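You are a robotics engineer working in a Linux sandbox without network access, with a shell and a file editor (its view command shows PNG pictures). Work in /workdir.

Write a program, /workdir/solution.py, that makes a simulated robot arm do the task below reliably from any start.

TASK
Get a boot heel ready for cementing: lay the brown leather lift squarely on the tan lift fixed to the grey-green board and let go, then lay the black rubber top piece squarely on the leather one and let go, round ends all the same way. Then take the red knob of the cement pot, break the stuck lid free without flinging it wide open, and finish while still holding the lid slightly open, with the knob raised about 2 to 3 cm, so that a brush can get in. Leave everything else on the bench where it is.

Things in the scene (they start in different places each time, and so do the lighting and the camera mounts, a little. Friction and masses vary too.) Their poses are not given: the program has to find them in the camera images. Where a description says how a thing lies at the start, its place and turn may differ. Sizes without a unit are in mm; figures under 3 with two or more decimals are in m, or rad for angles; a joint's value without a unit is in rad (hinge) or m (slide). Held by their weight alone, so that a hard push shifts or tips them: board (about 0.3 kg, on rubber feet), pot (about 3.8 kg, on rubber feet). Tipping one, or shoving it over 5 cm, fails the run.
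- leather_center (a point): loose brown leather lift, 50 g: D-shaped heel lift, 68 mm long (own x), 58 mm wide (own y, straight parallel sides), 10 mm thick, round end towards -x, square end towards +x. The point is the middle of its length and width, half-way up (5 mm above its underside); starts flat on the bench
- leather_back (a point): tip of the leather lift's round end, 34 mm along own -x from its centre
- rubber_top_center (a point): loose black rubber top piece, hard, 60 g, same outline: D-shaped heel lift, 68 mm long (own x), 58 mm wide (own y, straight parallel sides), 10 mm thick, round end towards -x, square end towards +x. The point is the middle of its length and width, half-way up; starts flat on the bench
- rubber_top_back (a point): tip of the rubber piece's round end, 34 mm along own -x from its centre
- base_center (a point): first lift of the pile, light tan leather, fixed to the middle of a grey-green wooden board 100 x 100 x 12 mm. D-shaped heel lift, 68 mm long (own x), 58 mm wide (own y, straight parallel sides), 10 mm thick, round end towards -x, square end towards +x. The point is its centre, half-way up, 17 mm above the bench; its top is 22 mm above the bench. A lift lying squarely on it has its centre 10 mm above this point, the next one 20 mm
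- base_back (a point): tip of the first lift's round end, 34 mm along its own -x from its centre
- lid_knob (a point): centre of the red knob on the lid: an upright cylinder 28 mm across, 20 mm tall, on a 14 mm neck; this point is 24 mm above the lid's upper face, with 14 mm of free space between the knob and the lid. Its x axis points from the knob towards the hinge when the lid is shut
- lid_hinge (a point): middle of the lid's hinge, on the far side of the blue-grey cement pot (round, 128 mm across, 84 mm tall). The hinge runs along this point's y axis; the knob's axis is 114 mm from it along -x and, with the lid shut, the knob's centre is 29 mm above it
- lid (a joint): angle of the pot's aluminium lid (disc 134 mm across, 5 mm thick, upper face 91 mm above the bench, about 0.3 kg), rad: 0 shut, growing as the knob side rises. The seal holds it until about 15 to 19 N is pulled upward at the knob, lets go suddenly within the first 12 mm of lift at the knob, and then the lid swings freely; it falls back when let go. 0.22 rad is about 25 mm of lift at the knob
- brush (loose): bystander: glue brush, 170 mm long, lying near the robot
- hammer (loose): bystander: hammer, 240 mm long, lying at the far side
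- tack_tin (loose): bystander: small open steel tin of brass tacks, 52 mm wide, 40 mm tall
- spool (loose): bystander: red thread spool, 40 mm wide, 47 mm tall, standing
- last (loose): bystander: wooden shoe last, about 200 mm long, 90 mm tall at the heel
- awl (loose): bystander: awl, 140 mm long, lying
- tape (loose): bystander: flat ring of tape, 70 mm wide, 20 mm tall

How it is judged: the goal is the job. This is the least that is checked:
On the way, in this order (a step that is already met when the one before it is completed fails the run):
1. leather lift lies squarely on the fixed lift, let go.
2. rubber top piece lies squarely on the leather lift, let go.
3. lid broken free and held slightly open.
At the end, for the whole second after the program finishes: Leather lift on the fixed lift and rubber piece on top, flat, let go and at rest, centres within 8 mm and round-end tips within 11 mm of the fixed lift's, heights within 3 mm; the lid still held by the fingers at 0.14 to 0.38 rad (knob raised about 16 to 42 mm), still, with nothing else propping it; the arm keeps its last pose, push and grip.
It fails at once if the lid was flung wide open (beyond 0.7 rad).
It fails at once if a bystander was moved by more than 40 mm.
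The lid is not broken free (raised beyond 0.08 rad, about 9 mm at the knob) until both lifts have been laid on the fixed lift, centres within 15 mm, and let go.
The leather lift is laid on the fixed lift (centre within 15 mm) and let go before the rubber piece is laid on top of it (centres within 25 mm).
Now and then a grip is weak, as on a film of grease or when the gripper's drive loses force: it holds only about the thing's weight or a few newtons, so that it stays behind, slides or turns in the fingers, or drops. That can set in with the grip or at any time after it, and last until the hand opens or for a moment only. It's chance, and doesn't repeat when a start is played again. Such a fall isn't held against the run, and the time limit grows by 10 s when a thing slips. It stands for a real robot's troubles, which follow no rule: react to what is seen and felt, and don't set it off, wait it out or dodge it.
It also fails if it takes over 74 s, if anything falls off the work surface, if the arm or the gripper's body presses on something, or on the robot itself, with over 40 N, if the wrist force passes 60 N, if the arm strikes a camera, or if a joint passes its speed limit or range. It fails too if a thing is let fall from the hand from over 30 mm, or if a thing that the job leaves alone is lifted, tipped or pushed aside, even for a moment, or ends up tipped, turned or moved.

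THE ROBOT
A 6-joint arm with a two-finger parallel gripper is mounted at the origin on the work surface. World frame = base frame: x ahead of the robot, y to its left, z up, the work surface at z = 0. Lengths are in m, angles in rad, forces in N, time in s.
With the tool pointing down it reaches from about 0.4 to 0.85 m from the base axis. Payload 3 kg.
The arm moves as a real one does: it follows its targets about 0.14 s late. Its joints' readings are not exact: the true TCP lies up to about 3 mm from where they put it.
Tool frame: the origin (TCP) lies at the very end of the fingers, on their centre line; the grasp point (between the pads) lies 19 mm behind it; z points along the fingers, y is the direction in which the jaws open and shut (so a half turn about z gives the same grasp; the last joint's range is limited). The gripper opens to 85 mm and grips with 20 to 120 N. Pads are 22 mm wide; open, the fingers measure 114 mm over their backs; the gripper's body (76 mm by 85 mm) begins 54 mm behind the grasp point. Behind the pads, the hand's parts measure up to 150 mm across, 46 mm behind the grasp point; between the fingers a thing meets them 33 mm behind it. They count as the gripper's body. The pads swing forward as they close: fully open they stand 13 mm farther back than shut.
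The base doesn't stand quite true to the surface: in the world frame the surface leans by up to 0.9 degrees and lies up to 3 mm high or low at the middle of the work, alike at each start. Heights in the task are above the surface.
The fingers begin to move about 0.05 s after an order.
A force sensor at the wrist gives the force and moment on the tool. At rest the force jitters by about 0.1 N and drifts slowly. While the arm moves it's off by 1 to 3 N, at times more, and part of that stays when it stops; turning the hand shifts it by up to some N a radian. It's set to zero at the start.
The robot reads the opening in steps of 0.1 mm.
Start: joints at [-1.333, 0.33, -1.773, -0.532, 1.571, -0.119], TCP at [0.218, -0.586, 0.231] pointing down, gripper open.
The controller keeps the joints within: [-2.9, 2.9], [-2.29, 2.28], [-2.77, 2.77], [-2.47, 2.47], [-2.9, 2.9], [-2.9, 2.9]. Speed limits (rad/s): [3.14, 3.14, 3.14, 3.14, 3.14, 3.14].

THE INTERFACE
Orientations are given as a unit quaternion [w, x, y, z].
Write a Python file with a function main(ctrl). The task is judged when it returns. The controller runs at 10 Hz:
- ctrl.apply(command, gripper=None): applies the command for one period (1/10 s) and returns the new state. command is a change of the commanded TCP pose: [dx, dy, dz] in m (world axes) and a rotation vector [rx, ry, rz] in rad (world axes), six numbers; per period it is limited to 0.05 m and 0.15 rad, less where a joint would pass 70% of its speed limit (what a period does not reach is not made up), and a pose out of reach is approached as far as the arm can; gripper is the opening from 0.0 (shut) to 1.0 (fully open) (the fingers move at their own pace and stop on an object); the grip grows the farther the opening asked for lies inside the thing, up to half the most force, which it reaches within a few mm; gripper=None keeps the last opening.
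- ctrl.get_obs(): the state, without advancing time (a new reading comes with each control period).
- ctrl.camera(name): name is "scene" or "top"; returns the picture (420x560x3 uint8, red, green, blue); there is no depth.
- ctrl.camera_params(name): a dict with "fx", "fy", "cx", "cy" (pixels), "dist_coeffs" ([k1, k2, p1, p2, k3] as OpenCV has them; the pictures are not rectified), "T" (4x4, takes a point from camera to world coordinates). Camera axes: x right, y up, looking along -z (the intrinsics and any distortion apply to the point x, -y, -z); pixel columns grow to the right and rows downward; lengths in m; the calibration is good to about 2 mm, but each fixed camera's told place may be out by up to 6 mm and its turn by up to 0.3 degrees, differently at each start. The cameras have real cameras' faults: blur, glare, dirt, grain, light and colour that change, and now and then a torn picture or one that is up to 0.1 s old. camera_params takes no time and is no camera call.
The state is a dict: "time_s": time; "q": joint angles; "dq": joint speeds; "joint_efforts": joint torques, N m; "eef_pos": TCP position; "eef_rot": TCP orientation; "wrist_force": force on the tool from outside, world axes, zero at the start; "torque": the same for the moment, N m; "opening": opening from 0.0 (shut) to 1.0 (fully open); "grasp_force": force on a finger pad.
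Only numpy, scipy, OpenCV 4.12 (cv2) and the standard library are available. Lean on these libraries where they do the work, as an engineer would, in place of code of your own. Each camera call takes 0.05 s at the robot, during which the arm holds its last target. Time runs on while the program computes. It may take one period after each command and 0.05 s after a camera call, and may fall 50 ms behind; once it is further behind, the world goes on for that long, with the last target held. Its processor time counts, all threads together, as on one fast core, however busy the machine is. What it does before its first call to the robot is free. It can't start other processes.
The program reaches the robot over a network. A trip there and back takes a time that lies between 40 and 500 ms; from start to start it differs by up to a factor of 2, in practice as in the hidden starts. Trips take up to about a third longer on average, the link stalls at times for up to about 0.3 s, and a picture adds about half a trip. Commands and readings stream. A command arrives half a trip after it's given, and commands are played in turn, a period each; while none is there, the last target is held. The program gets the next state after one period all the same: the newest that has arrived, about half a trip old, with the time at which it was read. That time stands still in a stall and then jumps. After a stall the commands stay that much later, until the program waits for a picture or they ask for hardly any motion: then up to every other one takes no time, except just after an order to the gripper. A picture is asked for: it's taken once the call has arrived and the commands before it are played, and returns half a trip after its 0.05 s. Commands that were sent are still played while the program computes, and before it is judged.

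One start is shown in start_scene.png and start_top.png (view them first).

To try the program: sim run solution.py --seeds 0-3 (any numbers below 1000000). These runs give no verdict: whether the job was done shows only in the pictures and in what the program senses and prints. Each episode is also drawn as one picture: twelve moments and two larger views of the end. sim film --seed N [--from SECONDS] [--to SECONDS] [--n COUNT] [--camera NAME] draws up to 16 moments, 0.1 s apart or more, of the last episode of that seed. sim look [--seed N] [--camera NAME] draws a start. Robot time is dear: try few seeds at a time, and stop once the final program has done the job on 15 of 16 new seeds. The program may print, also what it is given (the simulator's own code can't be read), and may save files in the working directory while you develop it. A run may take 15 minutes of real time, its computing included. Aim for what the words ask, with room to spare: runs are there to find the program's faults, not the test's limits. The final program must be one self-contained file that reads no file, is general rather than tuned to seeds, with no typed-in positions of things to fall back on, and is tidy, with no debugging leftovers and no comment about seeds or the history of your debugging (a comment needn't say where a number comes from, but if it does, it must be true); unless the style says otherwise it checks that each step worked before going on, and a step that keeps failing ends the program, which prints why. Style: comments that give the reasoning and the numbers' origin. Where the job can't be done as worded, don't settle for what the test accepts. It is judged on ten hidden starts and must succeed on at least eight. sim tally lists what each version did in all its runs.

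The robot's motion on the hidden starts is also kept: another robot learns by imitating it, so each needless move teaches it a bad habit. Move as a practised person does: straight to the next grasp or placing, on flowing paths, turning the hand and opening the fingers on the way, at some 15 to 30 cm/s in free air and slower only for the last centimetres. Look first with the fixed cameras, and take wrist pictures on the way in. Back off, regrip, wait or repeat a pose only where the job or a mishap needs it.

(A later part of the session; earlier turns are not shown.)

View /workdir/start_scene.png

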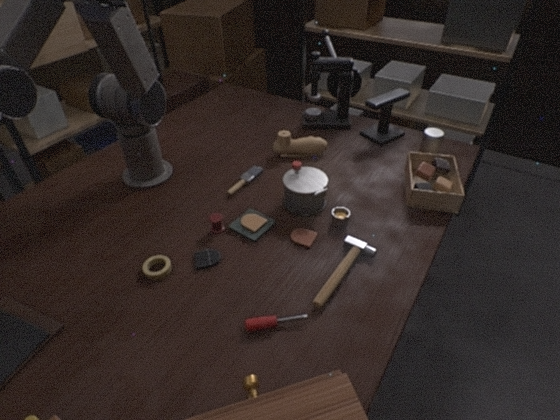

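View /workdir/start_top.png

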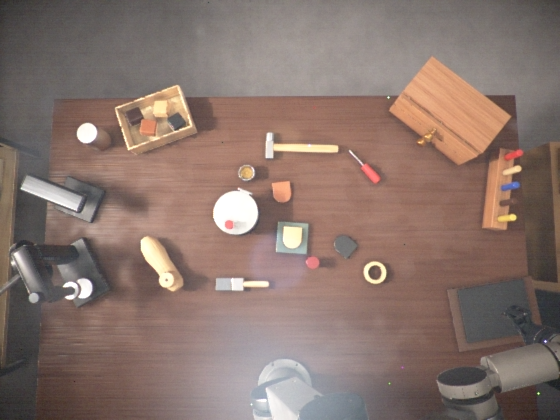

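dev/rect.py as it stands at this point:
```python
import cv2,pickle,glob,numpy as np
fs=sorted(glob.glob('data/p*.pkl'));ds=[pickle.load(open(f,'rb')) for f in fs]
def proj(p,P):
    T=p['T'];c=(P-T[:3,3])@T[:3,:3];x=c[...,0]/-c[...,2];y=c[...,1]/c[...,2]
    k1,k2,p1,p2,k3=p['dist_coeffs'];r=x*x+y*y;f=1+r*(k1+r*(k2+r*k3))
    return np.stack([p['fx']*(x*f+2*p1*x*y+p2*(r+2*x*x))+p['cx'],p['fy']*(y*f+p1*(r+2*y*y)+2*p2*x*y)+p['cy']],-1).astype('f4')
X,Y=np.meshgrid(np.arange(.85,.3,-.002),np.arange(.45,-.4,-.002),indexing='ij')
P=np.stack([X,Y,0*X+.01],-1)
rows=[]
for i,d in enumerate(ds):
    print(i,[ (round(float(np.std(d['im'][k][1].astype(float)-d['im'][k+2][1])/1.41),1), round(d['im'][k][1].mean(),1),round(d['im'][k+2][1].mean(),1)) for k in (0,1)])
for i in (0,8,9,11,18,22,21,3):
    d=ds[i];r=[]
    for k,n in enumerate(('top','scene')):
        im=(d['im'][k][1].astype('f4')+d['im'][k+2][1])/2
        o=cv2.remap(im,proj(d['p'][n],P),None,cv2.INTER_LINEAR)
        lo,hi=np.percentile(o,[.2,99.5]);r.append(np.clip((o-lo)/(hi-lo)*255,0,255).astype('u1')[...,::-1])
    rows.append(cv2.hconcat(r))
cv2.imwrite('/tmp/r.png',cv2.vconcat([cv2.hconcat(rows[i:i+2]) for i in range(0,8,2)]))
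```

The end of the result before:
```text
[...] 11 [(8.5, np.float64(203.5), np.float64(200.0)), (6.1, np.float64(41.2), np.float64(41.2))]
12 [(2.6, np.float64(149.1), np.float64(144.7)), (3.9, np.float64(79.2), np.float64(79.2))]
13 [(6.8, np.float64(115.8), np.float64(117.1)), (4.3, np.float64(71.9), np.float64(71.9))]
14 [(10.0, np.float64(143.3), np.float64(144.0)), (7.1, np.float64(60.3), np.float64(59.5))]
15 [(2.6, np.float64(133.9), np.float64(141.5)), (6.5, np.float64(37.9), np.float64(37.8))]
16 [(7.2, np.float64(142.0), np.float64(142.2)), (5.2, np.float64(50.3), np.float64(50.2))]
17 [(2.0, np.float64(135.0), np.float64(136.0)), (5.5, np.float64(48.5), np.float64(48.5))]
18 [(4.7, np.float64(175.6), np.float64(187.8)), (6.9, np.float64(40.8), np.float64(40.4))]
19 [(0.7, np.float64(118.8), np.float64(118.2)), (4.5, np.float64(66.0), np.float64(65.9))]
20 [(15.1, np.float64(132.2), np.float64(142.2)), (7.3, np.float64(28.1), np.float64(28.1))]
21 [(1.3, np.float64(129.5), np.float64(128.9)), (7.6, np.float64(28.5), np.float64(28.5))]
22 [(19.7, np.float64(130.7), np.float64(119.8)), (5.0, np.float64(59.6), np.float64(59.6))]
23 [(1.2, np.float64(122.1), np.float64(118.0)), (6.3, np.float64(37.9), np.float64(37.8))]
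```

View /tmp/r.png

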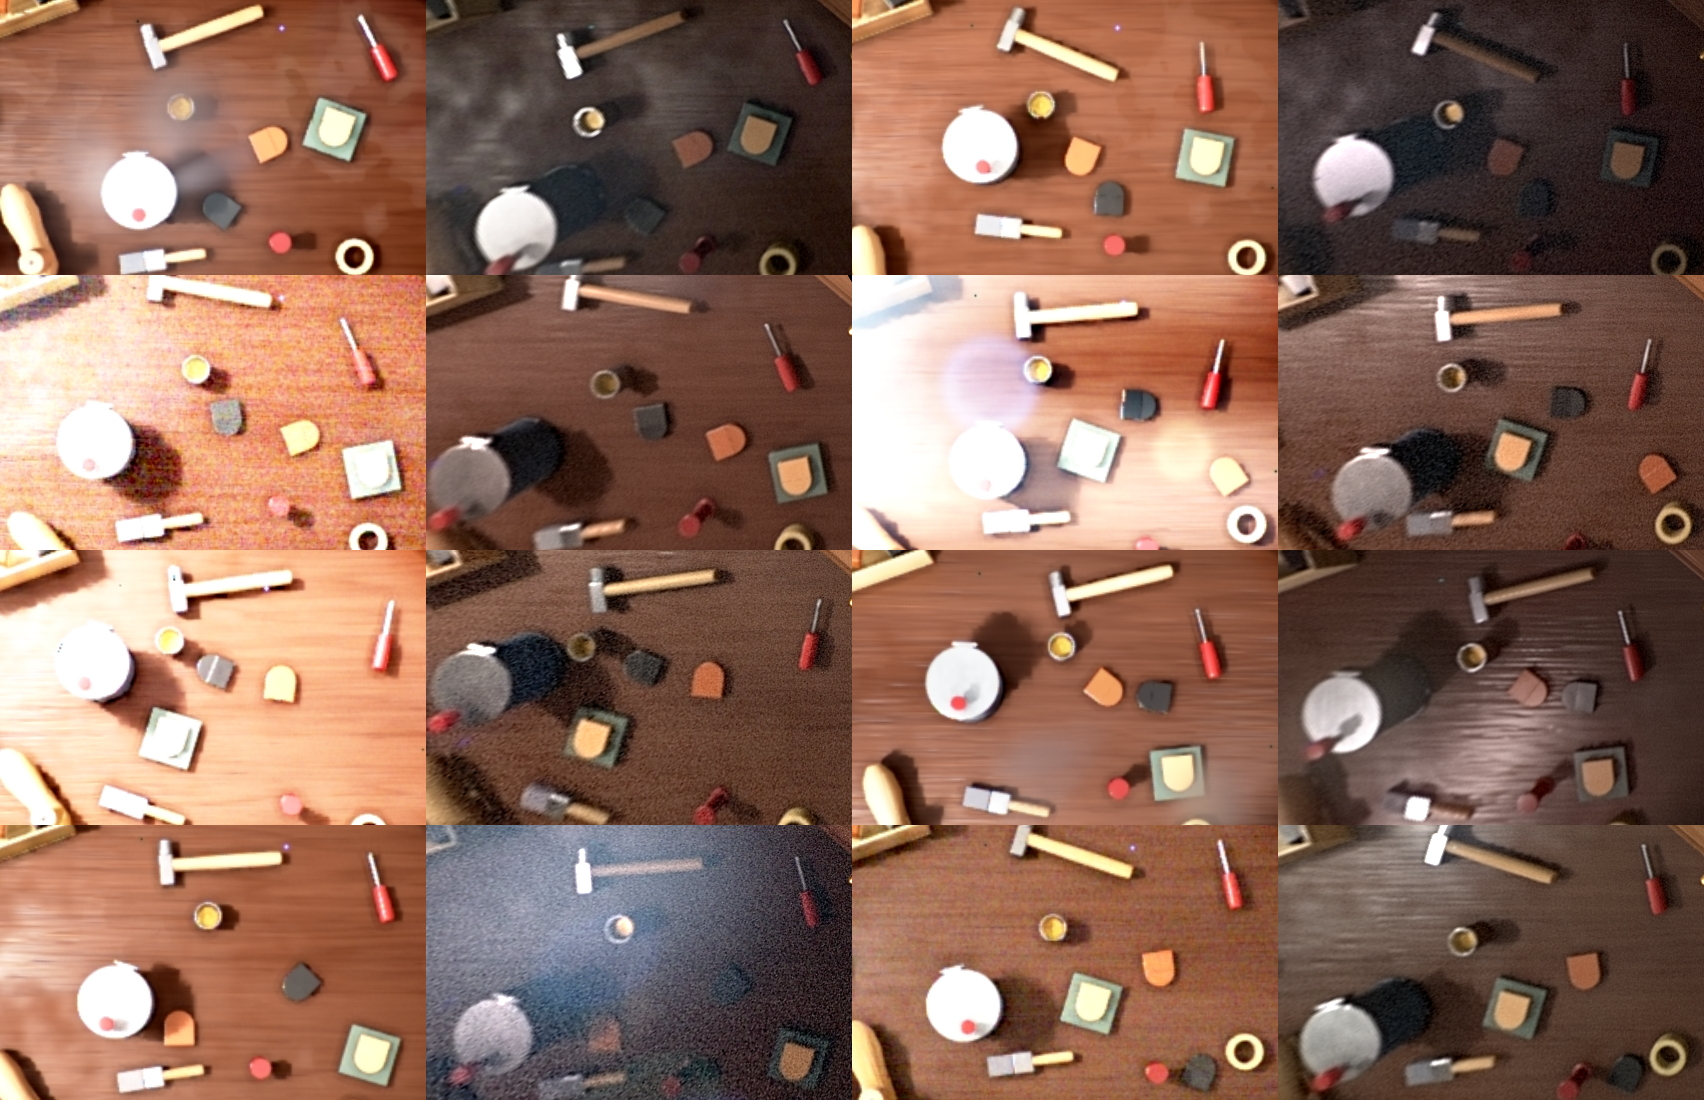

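```bash
cd /workdir; cat > dev/vis.py <<'E'
import cv2
import numpy as np
from scipy.optimize import least_squares
from scipy.special import expit
cv2.setNumThreads(1)

LIFT_LEN, LIFT_WIDTH, LIFT_THICK = 0.068, 0.058, 0.010
BOARD_SIDE, BOARD_THICK = 0.100, 0.012
LID_RADIUS, LID_TOP = 0.067, 0.091
KNOB_RADIUS, KNOB_HEIGHT, KNOB_Z = 0.014, 0.020, 0.115
KNOB_OFFSET = 0.043

def circle(radius, n=24):
    a = np.linspace(0, 2*np.pi, n, endpoint=False)
    return radius*np.c_[np.cos(a), np.sin(a)]
def d_outline():
    r = LIFT_WIDTH/2
    a = np.linspace(np.pi/2, 3*np.pi/2, 13)
    return np.r_[[[LIFT_LEN/2, -r], [LIFT_LEN/2, r]], np.c_[r-LIFT_LEN/2+r*np.cos(a), r*np.sin(a)]]
LIFT = d_outline()
BOARD = BOARD_SIDE/2*np.array([[1,1],[-1,1],[-1,-1],[1,-1.]])
def rot2(a):
    return np.array([[np.cos(a), -np.sin(a)], [np.sin(a), np.cos(a)]])
def placed(outline, pose):
    return outline@rot2(pose[2]).T+pose[:2]
def wrap(a): return (a+np.pi)%(2*np.pi)-np.pi
def bench_z(xy):
    return 0*xy[...,0]
def at_height(xy, h):
    xy=np.asarray(xy,float)
    return np.concatenate([xy,(bench_z(xy)+h)[...,None]],-1)

CELL=0.003
GRID=np.stack(np.meshgrid(np.arange(0.27,0.87,CELL),np.arange(-0.45,0.45,CELL),indexing='ij'),-1)

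class Camera:
    def __init__(s,p):
        T=np.asarray(p['T']); s.pos=T[:3,3]; s.R=np.diag([1,-1,-1.])@T[:3,:3].T
        s.K=np.array([[p['fx'],0,p['cx']],[0,p['fy'],p['cy']],[0,0,1]]); s.dist=np.asarray(p['dist_coeffs'],float)
    def project(s,P):
        c=(P-s.pos)@s.R.T; x,y=c[...,0]/c[...,2],c[...,1]/c[...,2]
        k1,k2,p1,p2,k3=s.dist; r=x*x+y*y; f=1+r*(k1+r*(k2+r*k3))
        return np.stack([s.K[0,0]*(x*f+2*p1*x*y+p2*(r+2*x*x))+s.K[0,2], s.K[1,1]*(y*f+p1*(r+2*y*y)+2*p2*x*y)+s.K[1,2]],-1).astype('f4')
    def load(s,frames):
        im=np.mean(frames,0,dtype='f4')
        r,g,b=cv2.split(np.log(im+20))
        s.img=cv2.merge([(r+g+b)/3,r-g,g-b]); s.rgb=im
    def plan(s,h):
        return cv2.remap(s.img,s.project(at_height(GRID,h)),None,cv2.INTER_LINEAR,borderMode=cv2.BORDER_REPLICATE)
    def edges(s,h):
        p=cv2.GaussianBlur(s.plan(h),(0,0),1.0)
        gx,gy=cv2.Sobel(p,-1,1,0),cv2.Sobel(p,-1,0,1)
        m=np.sqrt(gx*gx+gy*gy); n=np.sqrt(m*m+(3*np.median(m[::3,::3],axis=(0,1)))**2+1e-4)
        gx/=n; gy/=n
        return -(cv2.Sobel(gx,-1,1,0,ksize=1)+cv2.Sobel(gy,-1,0,1,ksize=1))/2, m/n

def stencil(outline,yaw=0):
    n=int(np.linalg.norm(outline,axis=1).max()/CELL)+2; S=8
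    k=np.zeros(((2*n+1)*S,)*2,'u1')
    pts=(placed(outline,np.array([0,0,yaw]))[:,::-1]/CELL+n+.5)*S-.5
    cv2.fillConvexPoly(k,np.round(pts).astype('i4'),255)
    return cv2.resize(k,(2*n+1,)*2,interpolation=cv2.INTER_AREA).astype('f4')/255
def flux(div,outline,yaw=0):
    return cv2.filter2D(div,-1,stencil(outline,yaw))*CELL/cv2.arcLength(outline.astype('f4'),True)
def disc_mean(img,r):
    k=stencil(circle(r)); return cv2.filter2D(img,-1,k/k.sum())
YAWS=np.arange(24)*np.pi/12
W={'leather':{'top':(.5,0,.5),'scene':(.35,.3,.35)},'rubber':{'top':(-.35,-.5,-.15),'scene':(-.3,-.55,-.15)},
   'board':{'top':(0,-1,0),'scene':(0,-1,0)},'base':{'top':(.5,.2,.3),'scene':(.4,.3,.3)},'lid':{'top':(.5,-.5,0),'scene':(.5,-.5,0)},'knob':{'top':(-.2,.8,0),'scene':(0,1,0)}}
def best(maps,allowed=None):
    """maps: cam -> (yaws,H,W)"""
    k=np.ones((5,5),'u1')
    tot=sum(cv2.dilate(m.max(0),k)+.1*m.max(0) for m in maps.values())
    if allowed is not None: tot=np.where(allowed,tot,-9)
    i,j=np.unravel_index(tot.argmax(),tot.shape)
    sl=np.s_[max(i-3,0):i+4,max(j-3,0):j+4]
    prof=sum(m[(slice(None),)+sl].max((1,2)) for m in maps.values()); a=prof.argmax()
    xy={n:GRID[sl].reshape(-1,2)[m[a][sl].argmax()] for n,m in maps.items()}
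    t2=np.where(np.linalg.norm(GRID-GRID[i,j],axis=-1)>.04,tot,-9)
    return xy,a,tot[i,j]/2.2,t2.max()/2.2,GRID.reshape(-1,2)[t2.argmax()]

def coverage(px,poly,blur):
    h=cv2.convexHull(poly)[:,0].astype(float); e=np.roll(h,-1,0)-h
    n=np.c_[e[:,1],-e[:,0]]/np.linalg.norm(e,axis=1)[:,None]
    d=(px@n.T-(h*n).sum(1)).max(1)
    return expit(-d/blur)
def fit(cam,solids,pose,free=3,margin=4):
    """solids: list of (outline,h0,h1)"""
    def faces(p):
        out=[]
        for o,h0,h1 in solids:
            xy=placed(o,p); t=cam.project(at_height(xy,h1))
            out+=[np.r_[cam.project(at_height(xy,h0)),t],t]
        return out
    pose=np.array(pose,float)
    for it in range(2):
        m=np.zeros(cam.img.shape[:2],'u1')
        cv2.fillConvexPoly(m,np.round(cv2.convexHull(np.vstack(faces(pose)))).astype('i4'),1)
        m=cv2.dilate(m,cv2.getStructuringElement(cv2.MORPH_ELLIPSE,(2*margin+1,)*2))
        v,u=np.nonzero(m); px=np.c_[u,v].astype(float); Y=cam.img[v,u].astype(float); Y-=Y.mean(0)
        uv=(px-px.mean(0))/px.std(0)
        sc=np.array([.001,.001,.03])
        def res(d):
            p=pose.copy(); p[:free]+=d*sc[:free]
            left=np.ones(len(px)); cols=[]
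            for f in faces(p)[::-1]:
                c=coverage(px,f,.5); cols.append(left*c); left=left*(1-c)
            A=np.c_[np.array(cols).T,left,left[:,None]*uv]
            Aw=A*w[:,None]**2
            return Y-A@np.linalg.solve(Aw.T@A+1e-2*np.eye(A.shape[1]),Aw.T@Y)
        if it==0: w=np.ones(len(px))
        w=np.ones(len(px))
        r=res(np.zeros(free)); Wh=np.linalg.cholesky(np.linalg.inv(np.cov(r.T)+1e-5*np.eye(3)))
        if it: w=1/np.sqrt(1+((r@Wh)**2).sum(1)/9)
        s=least_squares(lambda d:((res(d-1)@Wh)*w[:,None]).ravel(),np.ones(free),diff_step=.02,method='lm',xtol=1e-2,ftol=1e-4,max_nfev=40)
        pose[:free]+=(s.x-1)*sc[:free]
    sd=np.sqrt(np.diag(np.linalg.inv(s.jac.T@s.jac+1e-6*np.eye(free))))*sc[:free]
    r=res(np.zeros(free))
    q=1-np.linalg.det(np.cov(r.T)+1e-5*np.eye(3))/np.linalg.det(np.cov(Y.T)+1e-5*np.eye(3))
    return pose,sd,q

def survey(cams):
    out={}
    E={n:c.edges(0.011) for n,c in cams.items()}
    E2={n:c.edges(0.022) for n,c in cams.items()}
    w=lambda k,n:np.float32(W[k][n])
    maps={}
    for n in cams:
        b=[flux(E[n][0]@w('board',n),BOARD,a) for a in YAWS[:6]]; d=E2[n][0]@w('base',n)
        maps[n]=np.array([(b[i%6]+flux(d,LIFT,a))/2 for i,a in enumerate(YAWS)])
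    xy,a,*sc=best(maps)
    out['base']=(sc,{n:fit(c,[(BOARD,0,.012),(LIFT,.012,.022)],[*xy[n],YAWS[a]]) for n,c in cams.items()})
    far=np.linalg.norm(GRID-xy['top'],axis=-1)>.05
    for k in('leather','rubber'):
        maps={}
        for n in cams:
            d=E[n][0]@w(k,n); pen=.5*disc_mean(E[n][1].mean(2),.02)
            maps[n]=np.array([flux(d,LIFT,a)-pen for a in YAWS])
        xy,a,*sc=best(maps,far)
        out[k]=(sc,{n:fit(c,[(LIFT,0,.01)],[*xy[n],YAWS[a]]) for n,c in cams.items()})
    lid=circle(LID_RADIUS,32)
    xy,a,*sc=best({n:flux(c.edges(LID_TOP)[0]@w('lid',n),lid)[None] for n,c in cams.items()})
    out['lid']=(sc,{n:fit(c,[(circle(.064,32),0,.086),(lid,.086,.091)],[*xy[n],0],2) for n,c in cams.items()})
    ring=abs(np.linalg.norm(GRID-xy['top'],axis=-1)-KNOB_OFFSET)<.015
    kn=circle(KNOB_RADIUS,16)
    xy,a,*sc=best({n:flux(c.edges(.12)[0]@w('knob',n),kn)[None] for n,c in cams.items()},ring)
    out['knob']=(sc,{n:fit(c,[(kn,.105,.125)],[*xy[n],0],2,3) for n,c in cams.items()})
    return out
if __name__=='__main__':
    import pickle,glob,time
    np.set_printoptions(precision=1,suppress=True,linewidth=200)
    R=[]
    for i,f in enumerate(sorted(glob.glob('data/p*.pkl'))):
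        d=pickle.load(open(f,'rb')); cams={n:Camera(d['p'][n]) for n in('top','scene')}
        for n,c in cams.items(): c.load([im for m,im in d['im'] if m==n])
        t=time.process_time(); o=survey(cams); R.append(o); print(i,round(time.process_time()-t,2), 'knob r',[round(1e3*np.linalg.norm(o['knob'][1][n][0]-o['lid'][1][n][0]),1) for n in cams])
        for k,(sc,f) in o.items():
            a,b=f['top'],f['scene']; u=np.array([1e3,1e3,57.3])
            print('   %-8s %.2f/%.2f'%(k,sc[0],sc[1]),a[0]*u,'diff',(b[0]-a[0])*u,'sd',a[1]*u[:len(a[1])],b[1]*u[:len(a[1])],'q %.2f %.2f'%(a[2],b[2]))
    pickle.dump(R,open('/tmp/R.pkl','wb'))
E
OMP_NUM_THREADS=1 python3 dev/vis.py
```

```text
0 1.18 knob r [np.float64(41.9), np.float64(48.0)]
   base     0.77/0.33 [ 591.9 -218.3  340.3] diff [-8.3 -0.3 -0.4] sd [0.  0.  0.1] [0.1 0.1 0.1] q 1.00 1.00
   leather  0.73/0.23 [566.2 -89.6 114.4] diff [-10.6   3.5   0.6] sd [0.1 0.1 0.2] [0.1 0.1 0.3] q 1.00 0.99
   rubber   0.36/0.20 [433.3  10.9 233.9] diff [-11.2   5.1  -0. ] sd [0.2 0.2 0.5] [0.2 0.2 0.5] q 0.99 0.96
   lid      0.65/0.27 [463.9 158.8   0. ] diff [-13.4  13.1   0. ] sd [0.1 0.1] [0.2 0.2] q 0.97 0.97
   knob     0.89/0.15 [422.3 154.2   0. ] diff [-19.8  16.1   0. ] sd [0.1 0.1] [0.3 0.4] q 0.95 0.95
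1 1.13 knob r [np.float64(43.8), np.float64(45.9)]
   base     0.72/0.36 [694.4  -1.8  17.9] diff [ 6.6 -9.7 -0.3] sd [0.1 0.1 0.1] [0.1 0.1 0.1] q 0.99 1.00
   leather  0.72/0.18 [ 565.6 -124.    -2.6] diff [  8.1 -11.4   0.9] sd [0.1 0.1 0.2] [0.1 0.1 0.3] q 1.00 0.98
   rubber   0.54/0.21 [516.   91.6 291.9] diff [  8.6 -10.1  -0.5] sd [0.1 0.1 0.4] [0.2 0.2 0.4] q 0.97 0.97
   lid      0.57/0.28 [534.5 299.9   0. ] diff [ 4.7 -3.2  0. ] sd [0.1 0.1] [0.2 0.3] q 0.98 0.88
   knob     0.91/0.35 [492.  310.5   0. ] diff [4.  1.9 0. ] sd [0.1 0.2] [0.2 0.4] q 0.97 0.96
2 1.18 knob r [np.float64(45.9), np.float64(49.6)]
   base     0.73/0.30 [670.1 -46.6   3.8] diff [-1.2  2.2 -0.3] sd [0.1 0.1 0.1] [0.1 0.1 0.1] q 0.99 1.00
   leather  0.63/0.19 [ 519.7 -296.4  224. ] diff [ 2.3  0.8 -0.3] sd [0.1 0.1 0.2] [0.1 0.1 0.3] q 0.99 0.98
   rubber   0.56/0.18 [475.4  74.3 115.8] diff [0.6 2.2 1.2] sd [0.1 0.1 0.3] [0.1 0.2 0.4] q 0.99 0.98
   lid      0.81/0.39 [501.5 376.    0. ] diff [-3.1  3.7  0. ] sd [0.1 0.1] [0.2 0.3] q 0.98 0.92
   knob     0.92/0.35 [458.3 360.5   0. ] diff [-9.5 18.1  0. ] sd [0.3 0.3] [0.3 0.4] q 0.85 0.97
3 1.22 knob r [np.float64(43.1), np.float64(44.7)]
   base     0.75/0.28 [493.8 -28.  343.2] diff [-9.   3.6  0.5] sd [0.1 0.1 0.1] [0.1 0.1 0.1] q 0.99 1.00
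   leather  0.59/0.13 [ 563.  -163.3    7.9] diff [-6.3  0.9  0.8] sd [0.1 0.1 0.3] [0.1 0.1 0.3] q 0.97 0.98
   rubber   0.45/0.17 [ 357.9 -246.3  156.5] diff [-2.8 -0.8 -5.3] sd [0.1 0.1 0.4] [0.1 0.1 0.4] q 0.96 0.96
   lid      0.75/0.39 [485.8 211.    0. ] diff [-10.    9.2   0. ] sd [0.1 0.1] [0.1 0.2] q 0.96 0.98
   knob     0.90/0.28 [444.8 197.7   0. ] diff [-11.4   8.4   0. ] sd [0.1 0.1] [0.3 0.4] q 0.99 0.99
4 1.08 knob r [np.float64(45.6), np.float64(46.5)]
   base     0.81/0.34 [463.   71.3 342.9] diff [-5.4  5.4  0.2] sd [0.  0.  0.1] [0.1 0.1 0.1] q 1.00 1.00
   leather  0.67/0.13 [ 576.3 -134.9  286.2] diff [-0.2  1.   1.1] sd [0.1 0.1 0.2] [0.1 0.1 0.3] q 0.98 0.98
   rubber   0.59/0.17 [ 446.9 -130.2  225.8] diff [ 0.2  1.2 -2.2] sd [0.1 0.1 0.3] [0.1 0.1 0.4] q 0.98 0.97
   lid      0.80/0.26 [495.2 336.4   0. ] diff [-7.7 13.   0. ] sd [0.1 0.1] [0.2 0.2] q 0.99 0.97
   knob     0.90/0.39 [457.4 310.8   0. ] diff [-11.9  18.6   0. ] sd [0.2 0.2] [0.3 0.4] q 0.92 0.98
5 1.09 knob r [np.float64(44.5), np.float64(43.8)]
   base     0.75/0.32 [ 489.3 -277.   351.1] diff [ 3.6 -5.8  0.9] sd [0.  0.1 0.1] [0.1 0.1 0.1] q 0.99 0.99
   leather  0.55/0.20 [529.1 -12.1 238.5] diff [ 0.1 -2.6 -0.6] sd [0.1 0.1 0.2] [0.2 0.2 0.4] q 0.99 0.97
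   rubber   0.49/0.21 [ 635.6 -138.3   89.1] diff [ 4.5 -1.6  3.3] sd [0.1 0.1 0.4] [0.1 0.1 0.4] q 0.97 0.96
   lid      0.65/0.36 [544.1 251.8   0. ] diff [-1.   2.1  0. ] sd [0.1 0.1] [0.2 0.2] q 0.98 0.94
   knob     0.89/0.24 [501.3 239.7   0. ] diff [-1.1  5.6  0. ] sd [0.2 0.2] [0.2 0.3] q 0.93 0.99
6 1.2 knob r [np.float64(42.2), np.float64(42.7)]
   base     0.74/0.30 [ 585.5 -158.2   -4.9] diff [ 2.9  2.6 -0.2] sd [0.1 0.1 0.1] [0.1 0.1 0.1] q 0.98 1.00
   leather  0.36/0.16 [450.1 -20.  124.5] diff [1.6 3.8 1.4] sd [0.1 0.1 0.4] [0.2 0.2 0.6] q 0.96 0.97
   rubber   0.37/0.21 [610.3 -31.9 140.6] diff [ 0.7  5.6 -4.8] sd [0.1 0.1 0.4] [0.1 0.2 0.6] q 0.95 0.95
   lid      0.76/0.44 [530.5 255.6   0. ] diff [-1.   8.4  0. ] sd [0.1 0.1] [0.1 0.2] q 0.96 0.98
   knob     0.91/0.27 [490.7 241.7   0. ] diff [ 4.5 -3.   0. ] sd [0.1 0.1] [0.5 0.5] q 0.97 0.87
7 1.15 knob r [np.float64(43.0), np.float64(34.7)]
   base     0.77/0.34 [500.3   9.4  11.7] diff [ 8.5 -4.  -0. ] sd [0.1 0.1 0.1] [0.1 0.1 0.1] q 0.99 1.00
   leather  0.52/0.25 [ 372.  -266.1  185.6] diff [12.7 -3.7 -0. ] sd [0.1 0.1 0.3] [0.1 0.1 0.3] q 0.99 0.99
   rubber   0.49/0.20 [ 618.3 -134.1  343.2] diff [ 9.  -1.4 -1.7] sd [0.1 0.2 0.4] [0.1 0.1 0.3] q 0.97 0.99
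   lid      0.87/0.37 [457.2 192.4   0. ] diff [8.4 0.2 0. ] sd [0.1 0.1] [0.2 0.2] q 0.97 0.97
   knob     0.95/0.23 [416.6 206.5   0. ] diff [ 14.4 -15.5   0. ] sd [0.1 0.1] [0.3 0.4] q 0.96 0.98
8 1.1 knob r [np.float64(43.5), np.float64(46.0)]
   base     0.78/0.29 [ 535.3 -255.1  349.2] diff [-0.7  1.9 -0.6] sd [0.  0.  0.1] [0.1 0.1 0.1] q 1.00 0.99
   leather  0.64/0.21 [534.5  -6.3 337.8] diff [-2.5  5.2  1. ] sd [0.1 0.1 0.2] [0.2 0.2 0.4] q 0.99 0.97
   rubber   0.50/0.16 [454.4 -67.  179.3] diff [ 0.3  1.3 -4.6] sd [0.1 0.1 0.3] [0.2 0.2 0.5] q 0.97 0.94
   lid      0.73/0.23 [548.6 179.1   0. ] diff [ 0.3 10.2  0. ] sd [0.1 0.1] [0.1 0.2] q 0.98 0.97
   knob     0.91/0.23 [506.7 167.3   0. ] diff [-3.1 13.5  0. ] sd [0.2 0.2] [0.3 0.4] q 0.94 0.98
9 1.16 knob r [np.float64(42.0), np.float64(45.0)]
   base     0.69/0.30 [ 462.3 -292.8   10.9] diff [-7.8 -1.5  0.3] sd [0.1 0.1 0.1] [0.  0.  0.1] q 0.98 1.00
   leather  0.41/0.13 [ 529.3 -152.3  111.3] diff [-10.5   1.2   0.9] sd [0.1 0.1 0.3] [0.1 0.1 0.3] q 0.97 0.98
   rubber   0.37/0.16 [564.6  -5.4  11. ] diff [-9.6  3.1  0.3] sd [0.2 0.2 0.4] [0.1 0.2 0.4] q 0.96 0.97
   lid      0.58/0.40 [508.6 239.9   0. ] diff [-12.   11.7   0. ] sd [0.1 0.1] [0.1 0.2] q 0.96 0.96
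   knob     0.65/0.20 [466.9 244.7   0. ] diff [-14.9  13.3   0. ] sd [0.3 0.2] [0.3 0.3] q 0.81 0.99
10 1.2 knob r [np.float64(42.7), np.float64(48.2)]
   base     0.80/0.33 [ 480.6 -174.5  345.5] diff [3.5 3.  0.7] sd [0.  0.  0.1] [0.1 0.1 0.1] q 0.99 1.00
   leather  0.71/0.20 [620.2 -59.9  48.4] diff [2.5 3.9 1.2] sd [0.1 0.1 0.2] [0.1 0.1 0.4] q 0.99 0.97
   rubber   0.49/0.19 [475.6  42.9 303. ] diff [ 2.9  7.2 -0.8] sd [0.1 0.1 0.4] [0.2 0.2 0.4] q 0.98 0.98
   lid      0.75/0.28 [584.9 216.4   0. ] diff [ 1.4 12.6  0. ] sd [0.1 0.1] [0.1 0.2] q 0.98 0.99
   knob     0.92/0.22 [542.2 214.5   0. ] diff [-4.  18.1  0. ] sd [0.2 0.2] [0.3 0.4] q 0.94 0.98
11 1.13 knob r [np.float64(42.6), np.float64(45.3)]
   base     0.64/0.29 [499.  -22.3 341.3] diff [ 1.9 -4.1  0.4] sd [0.1 0.1 0.1] [0.1 0.1 0.1] q 0.99 0.99
   leather  0.67/0.16 [ 452.6 -297.8  214.4] diff [ 4.6 -5.6 -1.3] sd [0.1 0.1 0.4] [0.1 0.1 0.3] q 0.97 0.96
   rubber   0.61/0.24 [ 589.9 -128.7   82.2] diff [ 4.6 -2.1  4.8] sd [0.1 0.1 0.4] [0.1 0.1 0.4] q 0.97 0.95
   lid      0.52/0.27 [472.3 163.5   0. ] diff [4.4 1.1 0. ] sd [0.1 0.1] [0.1 0.2] q 0.97 0.96
   knob     0.69/0.24 [429.7 163.9   0. ] diff [1.9 4.  0. ] sd [0.4 0.4] [0.3 0.3] q 0.58 0.97
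12 1.15 knob r [np.float64(44.4), np.float64(43.7)]
   base     0.82/0.34 [ 595.2 -186.7  346.8] diff [ 6.7 -8.9  0.8] sd [0.1 0.1 0.1] [0.  0.  0.1] q 0.99 1.00
   leather  0.73/0.20 [681.7  -2.1 201.4] diff [ 4.2 -8.  -0.6] sd [0.1 0.1 0.2] [0.1 0.1 0.3] q 0.99 0.99
   rubber   0.49/0.20 [548.1 115.7 277.6] diff [ 5.7 -8.1  2.8] sd [0.2 0.1 0.4] [0.2 0.2 0.5] q 0.98 0.97
   lid      0.72/0.35 [593.2 268.    0. ] diff [ 3.3 -7.4  0. ] sd [0.1 0.1] [0.1 0.2] q 0.99 0.96
   knob     0.92/0.34 [548.7 266.7   0. ] diff [ 4.1 -3.3  0. ] sd [0.2 0.2] [0.2 0.3] q 0.95 0.98
13 1.23 knob r [np.float64(44.3), np.float64(47.9)]
   base     0.84/0.36 [480.9 -72.  350.4] diff [-4.8 -3.4  0. ] sd [0.1 0.1 0.1] [0.1 0.1 0.1] q 0.99 1.00
   leather  0.62/0.15 [ 599.3 -194.5  296.9] diff [-5.2 -4.2  0.2] sd [0.1 0.1 0.2] [0.1 0.1 0.2] q 0.98 0.99
   rubber   0.50/0.17 [594.   95.5  58.7] diff [-3.3 -2.   2.4] sd [0.1 0.2 0.4] [0.1 0.2 0.4] q 0.97 0.96
   lid      0.72/0.46 [494.3 347.3   0. ] diff [-6.3  0.5  0. ] sd [0.1 0.1] [0.2 0.2] q 0.97 0.96
   knob     0.89/0.34 [450.  347.1   0. ] diff [-9.1  9.1  0. ] sd [0.1 0.1] [0.3 0.4] q 0.98 0.98
14 1.08 knob r [np.float64(44.6), np.float64(42.6)]
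   base     0.77/0.33 [ 634.1 -118.3   14.6] diff [-0.7 -0.8 -0.1] sd [0.1 0.1 0.1] [0.1 0.1 0.1] q 0.99 0.99
   leather  0.66/0.21 [ 547.1 -265.   168.1] diff [ 0.1 -2.   2.1] sd [0.1 0.1 0.3] [0.1 0.1 0.4] q 0.99 0.97
   rubber   0.45/0.17 [601.4  71.  223.7] diff [-0.2  3.2 -2.9] sd [0.1 0.1 0.4] [0.1 0.2 0.4] q 0.98 0.97
   lid      0.69/0.47 [546.3 267.8   0. ] diff [-3.   6.3  0. ] sd [0.1 0.1] [0.2 0.3] q 0.98 0.95
   knob     0.89/0.30 [503.1 256.5   0. ] diff [ 2.9 -3.1  0. ] sd [0.2 0.2] [0.4 0.5] q 0.92 0.97
15 1.01 knob r [np.float64(44.7), np.float64(44.3)]
   base     0.65/0.32 [493.1  70.3 342.1] diff [ 0.9 -1.8  0.2] sd [0.1 0.1 0.1] [0.1 0.1 0.2] q 0.99 0.99
   leather  0.65/0.11 [508.2 -80.  308.7] diff [ 1.2 -3.3  1.4] sd [0.1 0.1 0.3] [0.1 0.1 0.4] q 0.98 0.96
   rubber   0.45/0.17 [ 628.5 -106.8  219.6] diff [ 3.1 -5.9 -0.7] sd [0.1 0.1 0.4] [0.1 0.1 0.4] q 0.98 0.95
   lid      0.67/0.32 [541.1 206.1   0. ] diff [1.6 1.2 0. ] sd [0.1 0.1] [0.2 0.3] q 0.98 0.91
   knob     0.89/0.28 [499.1 190.5   0. ] diff [0.7 5.9 0. ] sd [0.2 0.1] [0.2 0.3] q 0.96 0.97
16 1.13 knob r [np.float64(45.6), np.float64(44.1)]
   base     0.78/0.31 [ 490.1 -298.8   -6. ] diff [11.4  4.7  0.6] sd [0.1 0.1 0.1] [0.1 0.1 0.1] q 0.99 1.00
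   leather  0.60/0.15 [ 597.  -172.1   72. ] diff [ 9.   7.  -0.1] sd [0.1 0.1 0.4] [0.1 0.1 0.3] q 0.96 0.97
   rubber   0.46/0.19 [460.1  -1.8  13.7] diff [9.6 4.3 1.2] sd [0.1 0.1 0.3] [0.2 0.2 0.4] q 0.98 0.95
   lid      0.64/0.25 [550.6 333.4   0. ] diff [ 6.2 11.3  0. ] sd [0.1 0.1] [0.2 0.3] q 0.97 0.94
   knob     0.87/0.32 [509.  314.8   0. ] diff [ 5.4 17.5  0. ] sd [0.2 0.2] [0.3 0.4] q 0.94 0.99
17 1.13 knob r [np.float64(43.1), np.float64(46.9)]
   base     0.72/0.36 [460.5   0.8  -5.4] diff [ 8.3 -7.3  0.7] sd [0.  0.  0.1] [0.1 0.1 0.1] q 0.99 1.00
   leather  0.68/0.21 [ 371.1 -280.8  202.2] diff [ 11.4 -11.2   0.1] sd [0.1 0.1 0.2] [0.1 0.1 0.3] q 0.99 0.98
   rubber   0.55/0.22 [ 550.1 -219.6  275.7] diff [10.6 -7.2  2.6] sd [0.1 0.1 0.4] [0.1 0.1 0.3] q 0.97 0.98
   lid      0.84/0.28 [584.2 314.3   0. ] diff [ 4.9 -1.6  0. ] sd [0.1 0.1] [0.1 0.2] q 0.98 0.99
   knob     0.90/0.38 [546.6 293.3   0. ] diff [ 12.2 -16.5   0. ] sd [0.2 0.2] [0.5 0.6] q 0.94 0.87
18 1.24 knob r [np.float64(43.7), np.float64(44.3)]
   base     0.62/0.27 [474.5 109.8 343.2] diff [ 3.9 -1.   0.5] sd [0.1 0.1 0.1] [0.1 0.1 0.2] q 0.98 0.99
   leather  0.44/0.18 [ 586.2 -109.9  173.7] diff [ 5.3 -4.2 -1.3] sd [0.1 0.1 0.3] [0.1 0.1 0.4] q 0.98 0.96
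   rubber   0.39/0.17 [610.6  21.2 247.8] diff [ 5.8 -5.4  0.8] sd [0.2 0.2 0.5] [0.2 0.2 0.6] q 0.93 0.91
   lid      0.49/0.33 [612.7 244.    0. ] diff [5.3 5.4 0. ] sd [0.1 0.1] [0.1 0.2] q 0.98 0.95
   knob     0.81/0.18 [569.6 251.    0. ] diff [5.3 8.5 0. ] sd [0.3 0.2] [0.2 0.3] q 0.82 0.98
19 1.07 knob r [np.float64(43.5), np.float64(41.7)]
   base     0.86/0.38 [649.1  24.  342.5] diff [-9.6 -2.8  0.1] sd [0.  0.  0.1] [0.1 0.1 0.1] q 1.00 1.00
   leather  0.69/0.23 [ 381.5 -284.8  181.5] diff [-9.1 -6.2 -0.4] sd [0.1 0.1 0.2] [0.1 0.1 0.3] q 0.99 0.98
   rubber   0.57/0.28 [515.6 -86.   50.9] diff [-8.5 -4.3  2.6] sd [0.1 0.1 0.4] [0.1 0.1 0.3] q 0.98 0.99
   lid      0.84/0.35 [478.9 279.6   0. ] diff [-11.3   3.3   0. ] sd [0.1 0.1] [0.1 0.2] q 0.99 0.99
   knob     0.90/0.26 [436.3 271.    0. ] diff [-8.8  0.6  0. ] sd [0.2 0.2] [0.3 0.4] q 0.95 0.99
20 1.08 knob r [np.float64(45.4), np.float64(45.5)]
   base     0.75/0.30 [484.9 -79.9   0.9] diff [3.7 0.5 0.8] sd [0.  0.  0.1] [0.1 0.1 0.2] q 0.99 0.99
   leather  0.74/0.21 [ 417.3 -205.6  328.6] diff [4.4 1.  1.3] sd [0.1 0.1 0.3] [0.2 0.2 0.4] q 0.99 0.92
   rubber   0.45/0.25 [ 617.1 -208.4  342.1] diff [ 4.3 -1.7 -4.3] sd [0.1 0.2 0.5] [0.2 0.2 0.5] q 0.96 0.83
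   lid      0.69/0.26 [493.3 298.9   0. ] diff [3.2 6.  0. ] sd [0.1 0.1] [0.2 0.3] q 0.99 0.93
   knob     0.83/0.21 [462.3 265.7   0. ] diff [2.9 6.2 0. ] sd [0.2 0.2] [0.4 0.4] q 0.88 0.96
21 1.15 knob r [np.float64(42.6), np.float64(54.1)]
   base     0.77/0.25 [ 390.3 -288.4  343.5] diff [-6.8 -6.   0.6] sd [0.  0.  0.1] [0.1 0.1 0.2] q 1.00 0.99
   leather  0.44/0.15 [441.7  89.9 180.4] diff [-14.5  -1.  -10.4] sd [0.2 0.2 0.5] [0.4 0.3 1.1] q 0.95 0.84
   rubber   0.41/0.13 [ 532.4 -149.3  312.8] diff [-4.4 -6.2  0.9] sd [0.1 0.1 0.4] [0.2 0.2 0.6] q 0.98 0.85
   lid      0.60/0.32 [493.8 203.9   0. ] diff [-3.6  4.3  0. ] sd [0.1 0.1] [0.2 0.3] q 0.98 0.93
   knob     0.88/0.14 [452.3 213.7   0. ] diff [-13.8  10.9   0. ] sd [0.1 0.1] [0.3 0.4] q 0.96 0.93
22 1.13 knob r [np.float64(41.6), np.float64(41.3)]
   base     0.77/0.26 [ 404.1 -199.9    5.5] diff [-0.6  1.8  0.7] sd [0.1 0.1 0.1] [0.1 0.1 0.1] q 0.99 1.00
   leather  0.47/0.14 [572.  -56.8  52.4] diff [-2.1  3.6  0.3] sd [0.1 0.1 0.3] [0.1 0.1 0.3] q 0.99 0.98
   rubber   0.41/0.15 [ 559.4 -154.   263.6] diff [-1.1  3.9 -1.1] sd [0.1 0.1 0.4] [0.1 0.1 0.3] q 0.97 0.97
   lid      0.86/0.34 [574.5 212.1   0. ] diff [-5.5  7.2  0. ] sd [0.1 0.1] [0.1 0.2] q 0.97 0.98
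   knob     0.89/0.25 [532.9 212.7   0. ] diff [-4.9 11.2  0. ] sd [0.1 0.1] [0.3 0.4] q 0.99 0.96
23 1.14 knob r [np.float64(44.1), np.float64(45.4)]
   base     0.82/0.28 [ 485.5 -127.9  344.2] diff [-0.3  4.7  0. ] sd [0.  0.  0.1] [0.1 0.1 0.1] q 1.00 1.00
   leather  0.65/0.20 [ 600.1 -147.9  301.9] diff [0.  4.3 0. ] sd [0.1 0.1 0.2] [0.1 0.1 0.3] q 1.00 0.97
   rubber   0.56/0.17 [ 557.5 -255.4   80.1] diff [1.5 4.8 0.1] sd [0.1 0.1 0.3] [0.1 0.1 0.3] q 0.98 0.98
   lid      0.70/0.32 [478.9 276.3   0. ] diff [-4.2 10.   0. ] sd [0.1 0.1] [0.2 0.2] q 0.99 0.98
   knob     0.82/0.18 [437.2 262.1   0. ] diff [-6.5 12.7  0. ] sd [0.3 0.2] [0.3 0.4] q 0.85 0.98
```

```bash
cd /workdir; mkdir -p log; cat > dev/touch.py <<'E'
import numpy as np, cv2
from scipy.spatial.transform import Rotation as Rot
np.set_printoptions(precision=2,suppress=True,linewidth=200)
PTS={0.435:[(0.45,-0.25),(0.70,-0.10),(0.65,0.30),(0.53,0.03)],0.414:[(0.42,-0.25),(0.66,-0.1),(0.68,0.30),(0.43,0.06)],0.454:[(0.44,-0.29),(0.64,-0.16),(0.70,0.33),(0.44,0.18)]}
def main(ctrl):
    o=ctrl.get_obs(); p=o['eef_pos'].copy()
    pts=PTS[round(float(ctrl.camera_params('top')['T'][0,3]),3)]
    def go(t,g=0.0,rot=0):
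        nonlocal p,o
        t=np.array(t);n=max(int(np.linalg.norm(t-p)/.02),5,int(rot/.08)); s=np.diff(.5-.5*np.cos(np.linspace(0,np.pi,n+1)))
        for k in s: o=ctrl.apply(np.r_[(t-p)*k,0,0,rot*k],g)
        p=t
    for i,(x,y) in enumerate(pts):
        go([x,y,.17],rot=1.214*(i==0)); go([x,y,.008])
        for k in range(5):
            o=ctrl.apply(np.zeros(6)); 
            if i==0: print('settle',o['time_s'],(o['eef_pos']-p)*1e3,o['wrist_force'])
        f0=o['wrist_force'].copy(); print('pt',x,y,'err',(o['eef_pos']-p)*1e3,'f0',f0,'q',o['q'])
        L=[]
        while o['wrist_force'][2]-f0[2]<3 and p[2]>-.01:
            o=ctrl.apply([0,0,-.0007,0,0,0]); p[2]-=.0007; L.append([p[2]*1e3,o['eef_pos'][2]*1e3,o['wrist_force'][2]-f0[2]])
        for k in range(3):
            o=ctrl.apply(np.zeros(6)); L.append([p[2]*1e3,o['eef_pos'][2]*1e3,o['wrist_force'][2]-f0[2]])
        print(np.array(L[-8:]).T)
        go([x,y,.17])
E
sim run dev/touch.py --seeds 0; sim run dev/touch.py --seeds 8,10
```

```text
seed 0: stopped at 5.39 s: the force at the wrist passed 60 N (5.39 s)
  peaks (forces smoothed over 0.04 s; joint_speed as a share of its limit): {'wrist_N': 61.54, 'joint_speed': 0.37}
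  printed:
    settle 2.875 [-0.41  0.11 14.54] [-1.59 -1.1  -0.99]
    settle 2.975 [-1.73  1.11  4.11] [-1.8  -0.66 -0.75]
    settle 3.075 [-2.2   1.48  0.61] [-1.56 -0.44 -0.21]
    settle 3.175 [-2.3   1.59 -0.37] [-2.48 -0.32 -1.04]
    settle 3.2667 [-1.31  0.8   0.03] [-1.68 -0.82  0.27]
    pt 0.45 -0.25 err [-1.31  0.8   0.03] f0 [-1.68 -0.82  0.27] q [-0.65  0.72 -2.3  -1.45  1.57 -0.65]
seed 0 drawn, picture: /workdir/pics/film_25_0.png
1 run
seed 8: stopped at 0.00 s: the program stopped with an error, or used up its computing time (0.0 s)
  peaks (forces smoothed over 0.04 s; joint_speed as a share of its limit): {'wrist_N': 0.0, 'joint_speed': 0.0}
  printed:
    Traceback (most recent call last):
      File "/workdir/dev/touch.py", line 7, in main
        pts=PTS[round(float(ctrl.camera_params('top')['T'][0,3]),3)]
            ~~~^^^^^^^^^^^^^^^^^^^^^^^^^^^^^^^^^^^^^^^^^^^^^^^^^^^^^
    KeyError: 0.45
seed 10: stopped at 5.40 s: the force at the wrist passed 60 N (5.4 s)
  peaks (forces smoothed over 0.04 s; joint_speed as a share of its limit): {'wrist_N': 61.68, 'joint_speed': 0.35}
  printed:
    settle 2.675 [-0.12 -0.18 17.27] [-0.21 -0.7  -1.69]
    settle 2.775 [-1.41  0.94  5.35] [-0.23 -0.1  -0.9 ]
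    settle 2.875 [-1.96  1.43  1.02] [ 0.2  -0.54  0.01]
    settle 2.975 [-2.05  1.53 -0.13] [ 0.13 -0.49  0.2 ]
    settle 3.075 [-1.42  0.96 -0.05] [ 0.4  -0.5   0.02]
    pt 0.44 -0.29 err [-1.42  0.96 -0.05] f0 [ 0.4  -0.5   0.02] q [-0.72  0.72 -2.26 -1.41  1.57 -0.72]
seed 10 drawn, picture: /workdir/pics/film_27_10.png
2 run
```

View /workdir/pics/film_25_0.png

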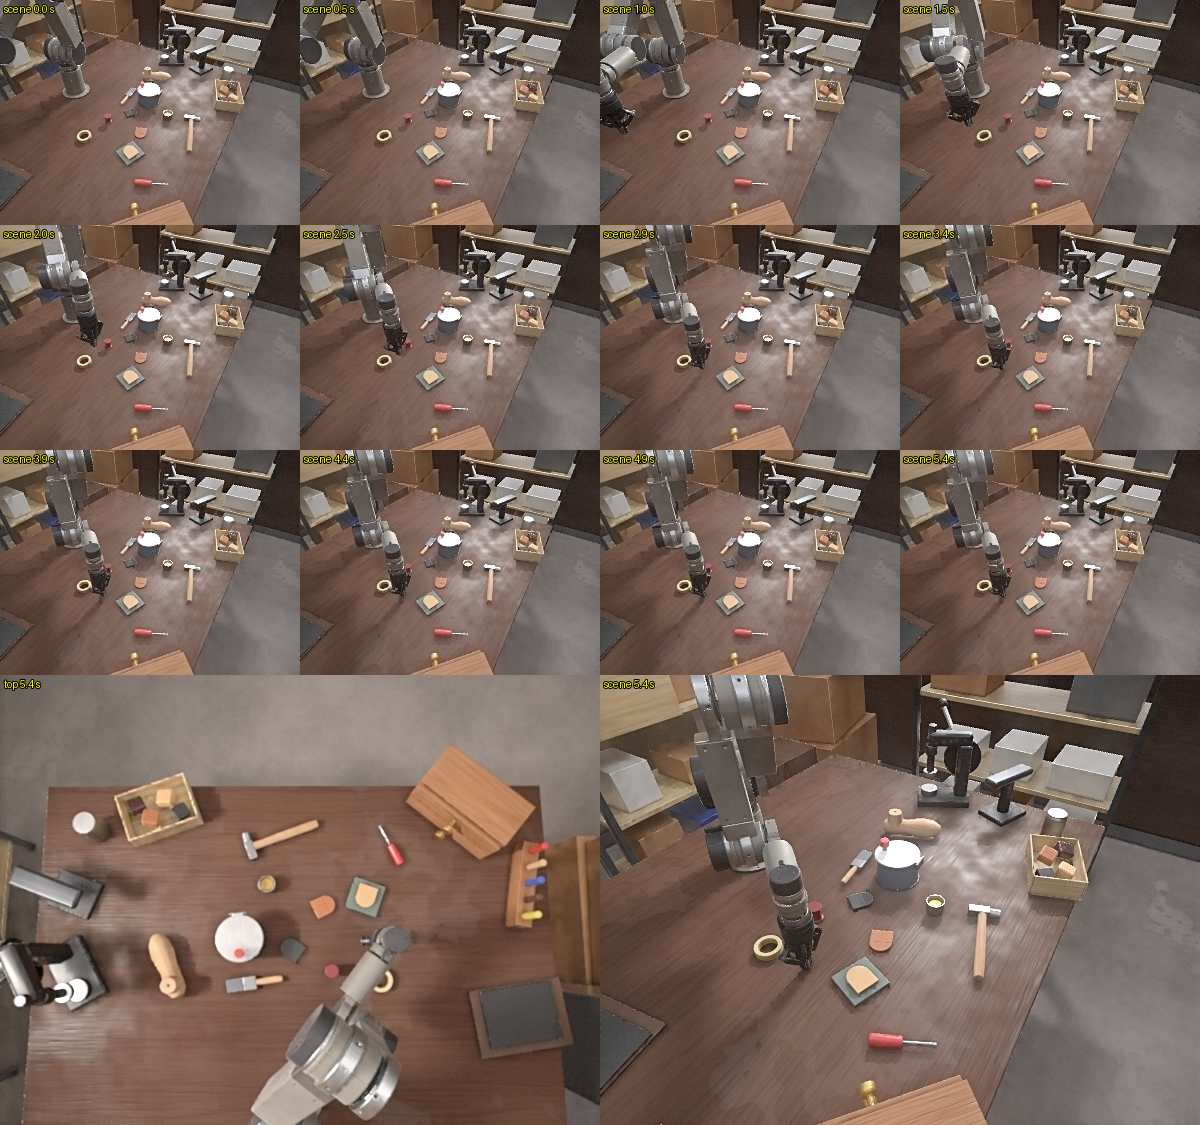

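```bash
cd /workdir; cat > dev/plane.py <<'E'
import pickle,glob,numpy as np
R=pickle.load(open('/tmp/R.pkl','rb'));A=[];b=[]
for o,f in zip(R,sorted(glob.glob('data/p*.pkl'))):
    p=pickle.load(open(f,'rb'))['p']
    for k,h in(('base',.02),('leather',.01),('rubber',.01),('lid',.09)):
        t,s=o[k][1]['top'][0][:2],o[k][1]['scene'][0][:2]
        g=lambda n:(t-p[n]['T'][:2,3])/(p[n]['T'][2,3]-h)
        d=g('scene')-g('top')
        for i in(0,1): A.append(np.r_[d[i]*np.array([1,t[0]-.55,t[1]])]); b.append((s-t)[i])
A,b=np.array(A),np.array(b);x=np.linalg.lstsq(A,b)[0];print(x,np.std(b-A@x))
E
python3 dev/plane.py
cat > dev/touch.py <<'E'
import numpy as np, cv2
np.set_printoptions(precision=2,suppress=True,linewidth=200)
def main(ctrl):
    o=ctrl.get_obs(); p=o['eef_pos'].copy()
    pts=[(0.45,-0.25),(0.70,-0.10),(0.65,0.30),(0.53,0.03)]
    def go(t,g=0.0,rot=0):
        nonlocal p,o
        t=np.array(t);n=max(int(np.linalg.norm(t-p)/.015),5,int(rot/.08)); s=np.diff(.5-.5*np.cos(np.linspace(0,np.pi,n+1)))
        for k in s: o=ctrl.apply(np.r_[(t-p)*k,0,0,rot*k],g)
        p=t
    for i,(x,y) in enumerate(pts):
        go([x,y,.15],rot=1.214*(i==0)); go([x,y,.004+.012*y])
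        for k in range(10):
            o=ctrl.apply(np.zeros(6)); 
            if i==0: print('settle',o['time_s'],(o['eef_pos']-p)*1e3,o['wrist_force'])
        f0=o['wrist_force'].copy(); print('pt',x,y,'err',(o['eef_pos']-p)*1e3,'f0',f0,'q',o['q'])
        L=[]
        while o['wrist_force'][2]-f0[2]<1.5 and p[2]>-.012:
            o=ctrl.apply([0,0,-.0002,0,0,0]); p[2]-=.0002; L.append([p[2]*1e3,o['eef_pos'][2]*1e3,o['wrist_force'][2]-f0[2]])
        print(np.array(L[-4:]).T); L=[]
        for k in range(4):
            o=ctrl.apply(np.zeros(6)); L.append([p[2]*1e3,o['eef_pos'][2]*1e3,o['wrist_force'][2]-f0[2]])
        print(np.array(L[-8:]).T)
        go([x,y,.15])
E
sim run dev/touch.py --seeds 0
```

```text
[-1.44548820e-07 -1.25609694e-02  1.16518137e-02] 0.005595120149506187
seed 0: ran (33.83 s)
  peaks (forces smoothed over 0.04 s; joint_speed as a share of its limit): {'wrist_N': 34.87, 'joint_speed': 0.3}
  printed:
    settle 3.6667 [-2.24  1.6  10.32] [-2.27 -0.75 -0.92]
    settle 3.7667 [-3.6   2.63  1.83] [-2.19 -0.55 -0.86]
    settle 3.875 [-2.29  1.62  0.01] [-1.75 -0.72 -0.03]
    settle 3.9667 [-1.36  0.91  0.03] [-2.09 -0.7  -0.16]
    settle 4.075 [-0.73  0.44  0.23] [-1.97 -0.55  0.1 ]
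    settle 4.175 [-0.4   0.17  0.37] [-1.96 -0.59 -0.01]
    settle 4.275 [-0.23  0.04  0.42] [-1.78 -0.57  0.01]
    settle 4.3667 [-0.1  -0.02  0.49] [-1.96 -0.54 -0.28]
    settle 4.4667 [-0.05 -0.07  0.51] [-1.95 -0.56 -0.34]
    settle 4.5667 [-0.01 -0.12  0.53] [-1.87 -0.63 -0.19]
    pt 0.45 -0.25 err [-0.01 -0.12  0.53] f0 [-1.87 -0.63 -0.19] q [-0.65  0.74 -2.29 -1.47  1.57 -0.65]
    [[-3.8  -4.   -4.2  -4.4 ]
     [-2.74 -2.96 -3.19 -3.28]
     [ 0.19  0.16  0.35  4.61]]
    [[-4.4  -4.4  -4.4  -4.4 ]
     [-3.34 -3.37 -3.37 -3.37]
     [11.83 16.82 18.33 18.6 ]]
    pt 0.7 -0.1 err [ 0.66 -0.42  1.13] f0 [-1.75 -0.67  0.01] q [-0.25  0.94 -1.6  -0.97  1.57 -0.25]
    [[-1.6  -1.8  -2.   -2.2 ]
     [-1.36 -1.63 -1.57 -1.74]
     [-0.16 -0.19 -0.11  3.54]]
    [[-2.2  -2.2  -2.2  -2.2 ]
     [-1.74 -1.76 -1.77 -1.78]
     [ 4.27  6.27  7.65  7.71]]
    pt 0.65 0.3 err [ 0.1  -0.31  0.67] f0 [-1.78 -0.62 -0.04] q [ 0.33  0.94 -1.56 -0.93  1.57  0.33]
    [[3.6  3.4  3.2  3.  ]
     [4.08 3.86 3.66 3.54]
     [0.01 0.06 0.24 2.38]]
    [[ 3.    3.    3.    3.  ]
     [ 3.48  3.43  3.46  3.41]
     [ 7.12 10.31 11.55 11.81]]
    pt 0.53 0.03 err [-0.14 -0.27  0.57] f0 [-2.1  -0.68 -0.01] q [-0.08  0.74 -2.24 -1.41  1.57 -0.08]
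    [[-0.44 -0.64 -0.84 -1.04]
     [ 1.02  0.77  0.56  0.4 ]
     [ 0.14  0.12  0.36  2.29]]
    [[-1.04 -1.04 -1.04 -1.04]
     [ 0.32  0.27  0.23  0.23]
     [ 8.89 15.8  22.65 26.04]]
seed 0 drawn, picture: /workdir/pics/film_28_0.png
1 run
```

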